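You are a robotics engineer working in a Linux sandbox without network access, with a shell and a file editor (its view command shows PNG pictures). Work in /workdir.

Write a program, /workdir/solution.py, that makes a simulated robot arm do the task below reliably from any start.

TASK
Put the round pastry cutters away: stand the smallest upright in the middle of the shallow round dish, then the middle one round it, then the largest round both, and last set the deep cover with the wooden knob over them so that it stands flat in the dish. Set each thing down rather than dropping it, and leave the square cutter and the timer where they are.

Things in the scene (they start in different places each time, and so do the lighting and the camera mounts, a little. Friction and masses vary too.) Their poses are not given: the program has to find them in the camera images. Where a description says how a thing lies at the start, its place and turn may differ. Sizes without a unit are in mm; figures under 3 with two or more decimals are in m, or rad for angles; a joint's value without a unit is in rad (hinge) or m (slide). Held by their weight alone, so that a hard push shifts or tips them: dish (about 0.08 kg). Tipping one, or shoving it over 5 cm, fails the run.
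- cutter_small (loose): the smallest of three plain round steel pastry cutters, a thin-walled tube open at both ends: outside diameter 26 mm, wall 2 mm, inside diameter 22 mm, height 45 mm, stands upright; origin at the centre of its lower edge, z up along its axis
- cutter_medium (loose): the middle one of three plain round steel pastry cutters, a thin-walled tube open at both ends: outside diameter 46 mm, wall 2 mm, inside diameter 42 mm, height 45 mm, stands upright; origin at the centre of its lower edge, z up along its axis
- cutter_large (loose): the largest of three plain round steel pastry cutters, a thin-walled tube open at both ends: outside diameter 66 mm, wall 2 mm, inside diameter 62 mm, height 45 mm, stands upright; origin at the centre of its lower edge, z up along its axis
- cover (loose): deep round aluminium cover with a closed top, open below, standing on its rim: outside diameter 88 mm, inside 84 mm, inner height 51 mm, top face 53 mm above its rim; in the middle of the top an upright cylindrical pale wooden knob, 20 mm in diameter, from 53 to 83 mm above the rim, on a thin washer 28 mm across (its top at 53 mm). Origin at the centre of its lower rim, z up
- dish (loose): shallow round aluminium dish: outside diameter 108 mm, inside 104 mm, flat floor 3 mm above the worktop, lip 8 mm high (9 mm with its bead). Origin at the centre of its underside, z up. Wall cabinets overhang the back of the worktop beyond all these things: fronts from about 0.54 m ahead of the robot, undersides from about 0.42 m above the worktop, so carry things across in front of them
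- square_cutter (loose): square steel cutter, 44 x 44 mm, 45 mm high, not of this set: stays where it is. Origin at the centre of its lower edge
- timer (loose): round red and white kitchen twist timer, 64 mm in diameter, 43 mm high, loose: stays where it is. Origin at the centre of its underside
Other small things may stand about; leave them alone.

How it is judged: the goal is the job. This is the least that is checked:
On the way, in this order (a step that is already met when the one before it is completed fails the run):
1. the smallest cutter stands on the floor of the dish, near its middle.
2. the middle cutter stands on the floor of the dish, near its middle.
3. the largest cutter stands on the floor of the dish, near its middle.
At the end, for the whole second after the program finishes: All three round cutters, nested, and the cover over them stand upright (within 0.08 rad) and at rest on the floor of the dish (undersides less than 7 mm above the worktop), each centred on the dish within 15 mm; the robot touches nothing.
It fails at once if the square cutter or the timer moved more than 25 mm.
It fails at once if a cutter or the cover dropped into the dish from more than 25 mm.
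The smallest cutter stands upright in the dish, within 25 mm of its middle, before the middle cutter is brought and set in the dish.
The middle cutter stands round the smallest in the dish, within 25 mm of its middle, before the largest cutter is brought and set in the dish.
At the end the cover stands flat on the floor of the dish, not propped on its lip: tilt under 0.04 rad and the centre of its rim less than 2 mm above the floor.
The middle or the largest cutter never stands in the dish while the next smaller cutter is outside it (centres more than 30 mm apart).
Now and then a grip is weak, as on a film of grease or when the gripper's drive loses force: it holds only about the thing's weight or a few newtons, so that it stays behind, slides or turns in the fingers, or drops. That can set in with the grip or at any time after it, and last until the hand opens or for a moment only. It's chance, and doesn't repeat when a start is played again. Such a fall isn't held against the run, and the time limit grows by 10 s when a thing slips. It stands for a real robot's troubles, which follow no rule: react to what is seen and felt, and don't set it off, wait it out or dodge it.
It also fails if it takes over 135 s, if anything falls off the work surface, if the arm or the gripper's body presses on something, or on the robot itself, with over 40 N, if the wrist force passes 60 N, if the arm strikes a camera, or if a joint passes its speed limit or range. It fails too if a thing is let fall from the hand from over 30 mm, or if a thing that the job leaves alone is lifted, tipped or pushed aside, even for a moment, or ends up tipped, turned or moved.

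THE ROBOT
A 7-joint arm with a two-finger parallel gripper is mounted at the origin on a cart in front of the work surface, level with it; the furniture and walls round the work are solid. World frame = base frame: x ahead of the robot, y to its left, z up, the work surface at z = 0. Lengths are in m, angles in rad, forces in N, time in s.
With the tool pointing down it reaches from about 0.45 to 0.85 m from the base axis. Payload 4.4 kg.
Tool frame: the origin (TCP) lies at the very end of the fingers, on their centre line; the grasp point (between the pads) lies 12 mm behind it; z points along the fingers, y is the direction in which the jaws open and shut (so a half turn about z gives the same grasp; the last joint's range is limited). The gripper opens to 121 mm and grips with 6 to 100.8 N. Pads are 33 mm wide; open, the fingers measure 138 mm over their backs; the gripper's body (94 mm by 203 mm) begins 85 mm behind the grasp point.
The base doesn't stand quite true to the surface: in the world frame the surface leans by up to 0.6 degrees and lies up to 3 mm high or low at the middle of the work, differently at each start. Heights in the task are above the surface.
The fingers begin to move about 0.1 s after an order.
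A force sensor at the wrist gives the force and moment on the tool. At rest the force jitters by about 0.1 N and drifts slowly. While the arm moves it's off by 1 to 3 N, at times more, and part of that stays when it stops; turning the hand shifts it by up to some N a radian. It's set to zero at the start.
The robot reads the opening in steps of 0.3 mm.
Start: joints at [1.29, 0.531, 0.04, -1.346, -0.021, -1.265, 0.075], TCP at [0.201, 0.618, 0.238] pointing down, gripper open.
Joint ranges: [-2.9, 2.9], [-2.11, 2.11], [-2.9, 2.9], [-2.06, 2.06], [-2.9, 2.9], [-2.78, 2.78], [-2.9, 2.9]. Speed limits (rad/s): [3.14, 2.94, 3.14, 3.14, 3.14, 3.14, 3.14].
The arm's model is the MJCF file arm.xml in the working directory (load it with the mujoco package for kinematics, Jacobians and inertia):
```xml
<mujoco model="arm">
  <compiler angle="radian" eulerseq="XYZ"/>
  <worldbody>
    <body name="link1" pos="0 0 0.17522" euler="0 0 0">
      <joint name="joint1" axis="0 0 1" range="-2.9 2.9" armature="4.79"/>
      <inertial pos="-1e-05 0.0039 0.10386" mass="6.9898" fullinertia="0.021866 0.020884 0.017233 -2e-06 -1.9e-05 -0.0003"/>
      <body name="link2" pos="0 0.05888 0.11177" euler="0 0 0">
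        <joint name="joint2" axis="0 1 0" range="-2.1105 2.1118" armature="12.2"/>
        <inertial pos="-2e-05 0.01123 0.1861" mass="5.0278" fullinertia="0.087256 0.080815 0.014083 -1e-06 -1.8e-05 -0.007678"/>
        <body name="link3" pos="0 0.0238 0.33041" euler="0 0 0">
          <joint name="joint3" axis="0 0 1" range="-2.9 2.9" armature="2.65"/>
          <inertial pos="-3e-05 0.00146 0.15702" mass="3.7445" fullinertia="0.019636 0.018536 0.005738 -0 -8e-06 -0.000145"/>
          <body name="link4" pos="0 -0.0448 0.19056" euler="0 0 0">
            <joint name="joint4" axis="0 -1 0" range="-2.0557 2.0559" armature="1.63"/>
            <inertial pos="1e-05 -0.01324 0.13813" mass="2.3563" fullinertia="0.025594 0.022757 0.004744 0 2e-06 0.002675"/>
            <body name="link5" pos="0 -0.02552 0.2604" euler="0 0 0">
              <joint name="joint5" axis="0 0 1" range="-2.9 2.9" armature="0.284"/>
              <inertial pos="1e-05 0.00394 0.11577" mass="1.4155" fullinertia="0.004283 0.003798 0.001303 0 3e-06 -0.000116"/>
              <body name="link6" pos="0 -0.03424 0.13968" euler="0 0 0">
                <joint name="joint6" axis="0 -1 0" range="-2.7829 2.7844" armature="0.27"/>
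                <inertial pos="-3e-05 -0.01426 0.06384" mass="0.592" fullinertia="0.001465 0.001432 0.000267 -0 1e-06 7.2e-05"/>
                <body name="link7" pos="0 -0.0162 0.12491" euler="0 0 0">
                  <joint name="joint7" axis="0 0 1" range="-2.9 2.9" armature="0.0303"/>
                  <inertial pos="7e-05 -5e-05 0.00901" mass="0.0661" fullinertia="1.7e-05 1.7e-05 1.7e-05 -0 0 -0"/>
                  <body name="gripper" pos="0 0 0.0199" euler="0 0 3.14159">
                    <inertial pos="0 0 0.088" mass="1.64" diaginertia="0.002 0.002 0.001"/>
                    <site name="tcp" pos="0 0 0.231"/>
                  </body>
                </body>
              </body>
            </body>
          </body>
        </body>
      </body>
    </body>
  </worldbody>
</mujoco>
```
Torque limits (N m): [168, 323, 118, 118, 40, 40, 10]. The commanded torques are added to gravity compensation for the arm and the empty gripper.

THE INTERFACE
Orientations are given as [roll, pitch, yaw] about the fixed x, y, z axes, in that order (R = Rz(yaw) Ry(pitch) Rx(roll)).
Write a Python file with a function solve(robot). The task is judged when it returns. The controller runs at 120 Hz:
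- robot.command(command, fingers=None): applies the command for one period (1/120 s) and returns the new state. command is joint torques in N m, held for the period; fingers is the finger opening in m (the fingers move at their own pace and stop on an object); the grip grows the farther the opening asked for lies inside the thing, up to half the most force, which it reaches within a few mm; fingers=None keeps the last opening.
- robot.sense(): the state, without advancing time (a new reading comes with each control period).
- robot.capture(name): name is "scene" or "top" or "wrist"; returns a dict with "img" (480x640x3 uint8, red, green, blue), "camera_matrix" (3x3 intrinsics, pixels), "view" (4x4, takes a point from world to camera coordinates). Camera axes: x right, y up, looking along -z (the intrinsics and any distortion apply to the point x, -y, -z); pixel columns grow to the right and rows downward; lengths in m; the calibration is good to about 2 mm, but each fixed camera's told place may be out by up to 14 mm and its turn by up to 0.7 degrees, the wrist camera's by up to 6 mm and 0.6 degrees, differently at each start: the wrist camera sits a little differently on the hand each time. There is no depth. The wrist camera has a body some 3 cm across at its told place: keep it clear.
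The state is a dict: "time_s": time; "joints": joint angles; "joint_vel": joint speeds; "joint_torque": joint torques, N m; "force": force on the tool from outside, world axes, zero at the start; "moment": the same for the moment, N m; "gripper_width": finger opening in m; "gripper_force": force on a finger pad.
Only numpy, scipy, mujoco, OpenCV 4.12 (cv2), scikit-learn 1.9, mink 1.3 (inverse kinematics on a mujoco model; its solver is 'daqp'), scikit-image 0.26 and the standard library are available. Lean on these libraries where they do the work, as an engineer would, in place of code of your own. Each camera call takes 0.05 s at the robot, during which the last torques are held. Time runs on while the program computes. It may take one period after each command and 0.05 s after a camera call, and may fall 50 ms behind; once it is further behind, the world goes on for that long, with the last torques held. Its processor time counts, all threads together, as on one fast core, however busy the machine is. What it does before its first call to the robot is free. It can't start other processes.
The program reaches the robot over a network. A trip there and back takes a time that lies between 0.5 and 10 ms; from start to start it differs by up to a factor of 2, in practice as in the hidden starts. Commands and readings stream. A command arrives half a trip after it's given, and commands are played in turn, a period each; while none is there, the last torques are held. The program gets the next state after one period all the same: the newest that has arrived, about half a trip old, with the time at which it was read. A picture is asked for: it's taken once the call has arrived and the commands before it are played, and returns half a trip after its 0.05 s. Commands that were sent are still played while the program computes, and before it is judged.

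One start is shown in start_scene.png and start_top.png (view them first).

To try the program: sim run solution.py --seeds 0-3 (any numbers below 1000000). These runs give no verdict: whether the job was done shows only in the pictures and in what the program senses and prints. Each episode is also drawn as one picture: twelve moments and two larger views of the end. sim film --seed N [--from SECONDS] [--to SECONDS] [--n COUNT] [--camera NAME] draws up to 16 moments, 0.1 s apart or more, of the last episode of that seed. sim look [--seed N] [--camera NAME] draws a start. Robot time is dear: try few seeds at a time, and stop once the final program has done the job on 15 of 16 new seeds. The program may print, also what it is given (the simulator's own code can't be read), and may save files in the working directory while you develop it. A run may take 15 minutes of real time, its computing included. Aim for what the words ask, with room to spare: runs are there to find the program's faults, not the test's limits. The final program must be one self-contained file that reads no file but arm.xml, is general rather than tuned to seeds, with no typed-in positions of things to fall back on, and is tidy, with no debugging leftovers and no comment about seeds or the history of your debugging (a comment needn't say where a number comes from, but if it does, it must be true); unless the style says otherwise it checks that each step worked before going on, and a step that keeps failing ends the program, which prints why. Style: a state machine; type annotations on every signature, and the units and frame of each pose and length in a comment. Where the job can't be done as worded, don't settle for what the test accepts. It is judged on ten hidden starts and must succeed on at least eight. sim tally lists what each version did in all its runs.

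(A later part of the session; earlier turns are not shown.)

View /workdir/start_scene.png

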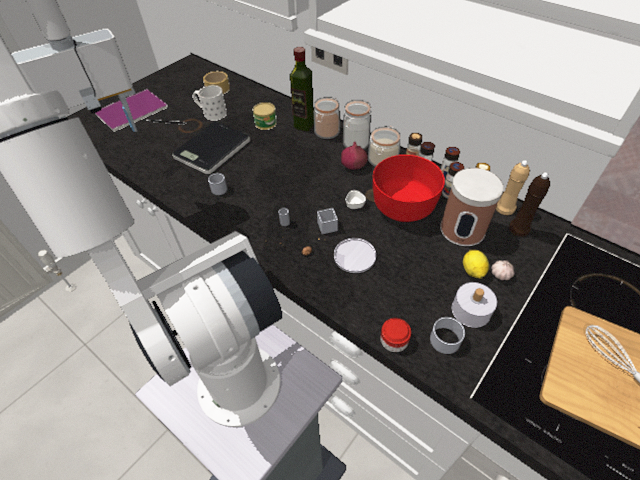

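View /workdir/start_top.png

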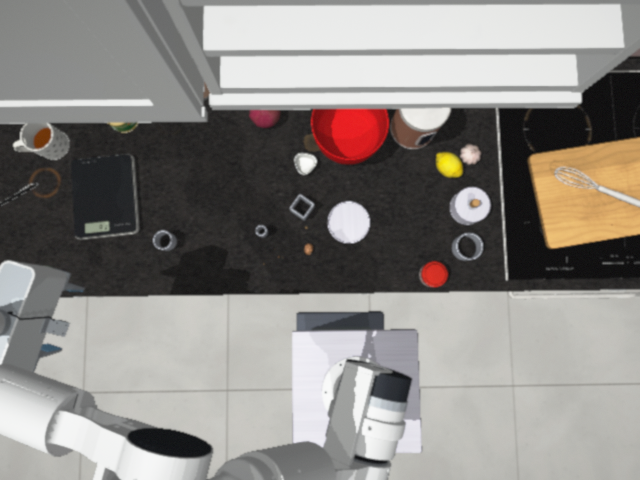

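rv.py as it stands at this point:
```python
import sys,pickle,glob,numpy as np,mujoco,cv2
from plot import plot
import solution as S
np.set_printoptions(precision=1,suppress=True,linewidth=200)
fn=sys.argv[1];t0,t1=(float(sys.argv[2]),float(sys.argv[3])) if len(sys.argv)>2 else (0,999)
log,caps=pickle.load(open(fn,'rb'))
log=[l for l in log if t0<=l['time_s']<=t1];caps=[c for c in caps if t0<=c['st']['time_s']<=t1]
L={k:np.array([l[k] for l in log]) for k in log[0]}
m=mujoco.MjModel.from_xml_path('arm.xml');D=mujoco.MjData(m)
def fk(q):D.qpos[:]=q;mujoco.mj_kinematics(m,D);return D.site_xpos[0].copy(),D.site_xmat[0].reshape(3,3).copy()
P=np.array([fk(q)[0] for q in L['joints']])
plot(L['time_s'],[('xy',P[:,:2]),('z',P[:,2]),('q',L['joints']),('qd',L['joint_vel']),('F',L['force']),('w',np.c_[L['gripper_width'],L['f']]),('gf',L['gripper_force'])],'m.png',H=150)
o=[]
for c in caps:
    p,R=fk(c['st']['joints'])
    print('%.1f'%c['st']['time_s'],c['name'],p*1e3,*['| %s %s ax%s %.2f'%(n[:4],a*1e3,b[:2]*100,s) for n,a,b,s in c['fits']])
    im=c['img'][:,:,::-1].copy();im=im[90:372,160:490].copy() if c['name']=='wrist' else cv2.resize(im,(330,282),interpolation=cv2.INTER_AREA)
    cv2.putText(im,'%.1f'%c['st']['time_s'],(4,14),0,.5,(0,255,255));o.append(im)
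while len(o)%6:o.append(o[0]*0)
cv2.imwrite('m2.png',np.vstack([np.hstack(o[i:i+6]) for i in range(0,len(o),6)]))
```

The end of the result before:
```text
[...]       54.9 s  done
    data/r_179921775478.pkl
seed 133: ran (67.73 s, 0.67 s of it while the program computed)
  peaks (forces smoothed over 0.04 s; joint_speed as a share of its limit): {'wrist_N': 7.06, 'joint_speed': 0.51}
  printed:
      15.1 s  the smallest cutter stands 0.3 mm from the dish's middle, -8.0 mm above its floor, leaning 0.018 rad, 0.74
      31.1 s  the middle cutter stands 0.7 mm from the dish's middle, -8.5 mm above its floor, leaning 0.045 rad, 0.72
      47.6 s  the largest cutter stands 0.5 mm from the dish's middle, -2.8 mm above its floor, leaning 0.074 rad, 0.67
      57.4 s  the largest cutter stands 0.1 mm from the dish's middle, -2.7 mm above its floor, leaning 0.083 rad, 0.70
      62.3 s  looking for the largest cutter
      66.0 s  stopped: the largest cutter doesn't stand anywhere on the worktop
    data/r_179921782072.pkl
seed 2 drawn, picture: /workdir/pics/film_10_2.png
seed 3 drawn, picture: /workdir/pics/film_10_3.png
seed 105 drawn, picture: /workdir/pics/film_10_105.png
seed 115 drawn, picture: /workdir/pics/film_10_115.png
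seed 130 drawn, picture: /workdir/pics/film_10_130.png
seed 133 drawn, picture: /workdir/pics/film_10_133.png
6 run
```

```bash
cd /workdir; python rv.py data/r_179921761478.pkl 50 70; cp m2.png m3.png;  python rv.py data/r_179921762153.pkl 50 70; python rv.py data/r_179921782072.pkl
```

View /workdir/m.png

View /workdir/m2.png

View /workdir/m3.png

```text
52.1 wrist [350.5 286.4 175.8] | cove [350.2 286.3 115.1] ax[ 0.7 -0.2] 0.64 | cove [350.1 286.3 115. ] ax[ 0.8 -0.2] 0.64
56.5 wrist [350.8 286.  115. ] | dish [350.7 285.9   2.3] ax[0. 0.] 0.67 | cove [350.5 285.6   4.1] ax[0. 0.] 0.56 | cove [350.1 285.4   3.4] ax[0.3 0.5] 0.56
50.7 wrist [ 460.  -296.1  114.9] | dish [ 458.7 -295.9   -8.9] ax[0. 0.] 0.95 | larg [ 460.8 -296.2   -3.7] ax[0. 0.] 0.88 | larg [ 460.5 -296.2   -3.3] ax[ 0.8 -0.2] 0.89
52.1 wrist [ 405.6 -130.2  115.2] | cove [ 403.6 -131.4   -9.6] ax[0. 0.] 0.88
55.6 wrist [ 403.6 -131.5   67.7] | cove [ 404.2 -131.2    2.5] ax[-1.6 -1.6] 0.81
58.1 wrist [ 460.1 -295.3  169. ] | cove [ 459.1 -296.7  103.7] ax[1. 1.] 0.80
62.5 wrist [ 459.9 -295.5  115. ] | dish [ 457.4 -295.9   -8.2] ax[0. 0.] 0.71 | cove [ 460.  -295.8   -6.5] ax[0. 0.] 0.86 | cove [ 460.3 -295.7   -6.3] ax[-0.7 -0.3] 0.87
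0.2 top [201.  617.4 238. ]
2.2 wrist [461.8 471.7 115. ] | dish [452.4 471.3  -2.6] ax[0. 0.] 0.94
4.2 wrist [461.9 471.9 115. ] | dish [455.8 463.3  -2.3] ax[0. 0.] 0.95
5.5 wrist [327.9 397.5 115. ] | smal [329.3 395.9  -2.1] ax[0. 0.] 0.89
9.1 wrist [329.4 396.1  25.7] | smal [328.1 395.8   8.6] ax[-0.7 -0.1] 0.88
11.1 wrist [451.1 465.6  92.7] | smal [449.1 465.4  75. ] ax[0.8 0. ] 0.86 | dish [449.9 465.6  -2.1] ax[0. 0.] 0.86
15.1 wrist [451.7 465.4 114.9] | dish [450.  465.6  -2.4] ax[0. 0.] 0.96 | smal [450.8 465.9  -3.9] ax[0. 0.] 0.73 | smal [449.8 465.4  -7.5] ax[0.9 1.6] 0.74
18.3 wrist [ 539.8 -114.2  114.9] | midd [ 557.2 -112.7   -0.8] ax[0. 0.] 0.91
21.9 wrist [ 557.5 -112.8   30.6] | midd [ 557.4 -112.9   11.6] ax[-1.8  0.1] 0.79
26.8 wrist [450.5 465.4 129.6] | midd [449.3 465.1 109. ] ax[ 1.9 -0. ] 0.75 | dish [450.4 465.8  -2.6] ax[0. 0.] 0.79
29.1 wrist [451.4 465.9  26.6] | midd [450.6 465.6   1.9] ax[-1.3  0. ] 0.77 | midd [450.3 465.6  -1.1] ax[-0.9  0. ] 0.84
31.1 wrist [451.  465.5 115. ] | dish [450.1 465.6  -1.6] ax[0. 0.] 0.90 | midd [451.  466.2  -4. ] ax[0. 0.] 0.65 | midd [450.8 465.7  -8. ] ax[0.3 4.5] 0.72
34.7 wrist [ 405.9 -142.5  114.9] | larg [ 408.  -141.    -0.7] ax[0. 0.] 0.82
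38.3 wrist [ 408.2 -140.8   27.5] | larg [ 406.9 -141.    11.9] ax[-0.4 -0. ] 0.84
43.3 wrist [451.9 465.6 126. ] | larg [450.4 465.4 110.4] ax[ 0.6 -0.1] 0.83 | dish [450.2 465.6  -1.8] ax[0. 0.] 0.93
47.6 wrist [451.9 465.4 114.9] | dish [450.2 465.5  -1.5] ax[0. 0.] 0.96 | larg [451.2 466.1  -4. ] ax[0. 0.] 0.62 | larg [450.6 465.7  -2.3] ax[7.4 0.4] 0.67
48.3 wrist [451.3 465.9 115. ] | larg [451.  465.6  -4. ] ax[0. 0.] 0.62
51.9 wrist [451.  465.8  23.7] | larg [450.  465.6  11.8] ax[ 0.8 -0.1] 0.76 | larg [450.3 465.6  12.9] ax[ 0.9 -0.1] 0.78
53.4 wrist [451.1 465.4  87.6] | larg [450.7 465.2  76. ] ax[-0.5  0.1] 0.85 | dish [450.  465.4  -2. ] ax[0. 0.] 0.90
57.4 wrist [450.7 465.4 114.9] | dish [450.1 465.6  -1.6] ax[0. 0.] 0.96 | larg [451.  465.5  -3.9] ax[0. 0.] 0.61 | larg [450.2 465.5  -2.2] ax[8.3 0.4] 0.70
58.1 wrist [450.6 465.5 114.9] | larg [450.4 465.5  -9.9] ax[0. 0.] 0.64
61.7 wrist [450.4 465.6  17.7] | larg [450.2 465.4   0.1] ax[ 0.1 -0.1] 0.78
64.0 wrist [450.2 465.4 115.1]
65.8 top [199.9 617.9 238. ]
66.0 scene [199.9 618.  238. ]
```

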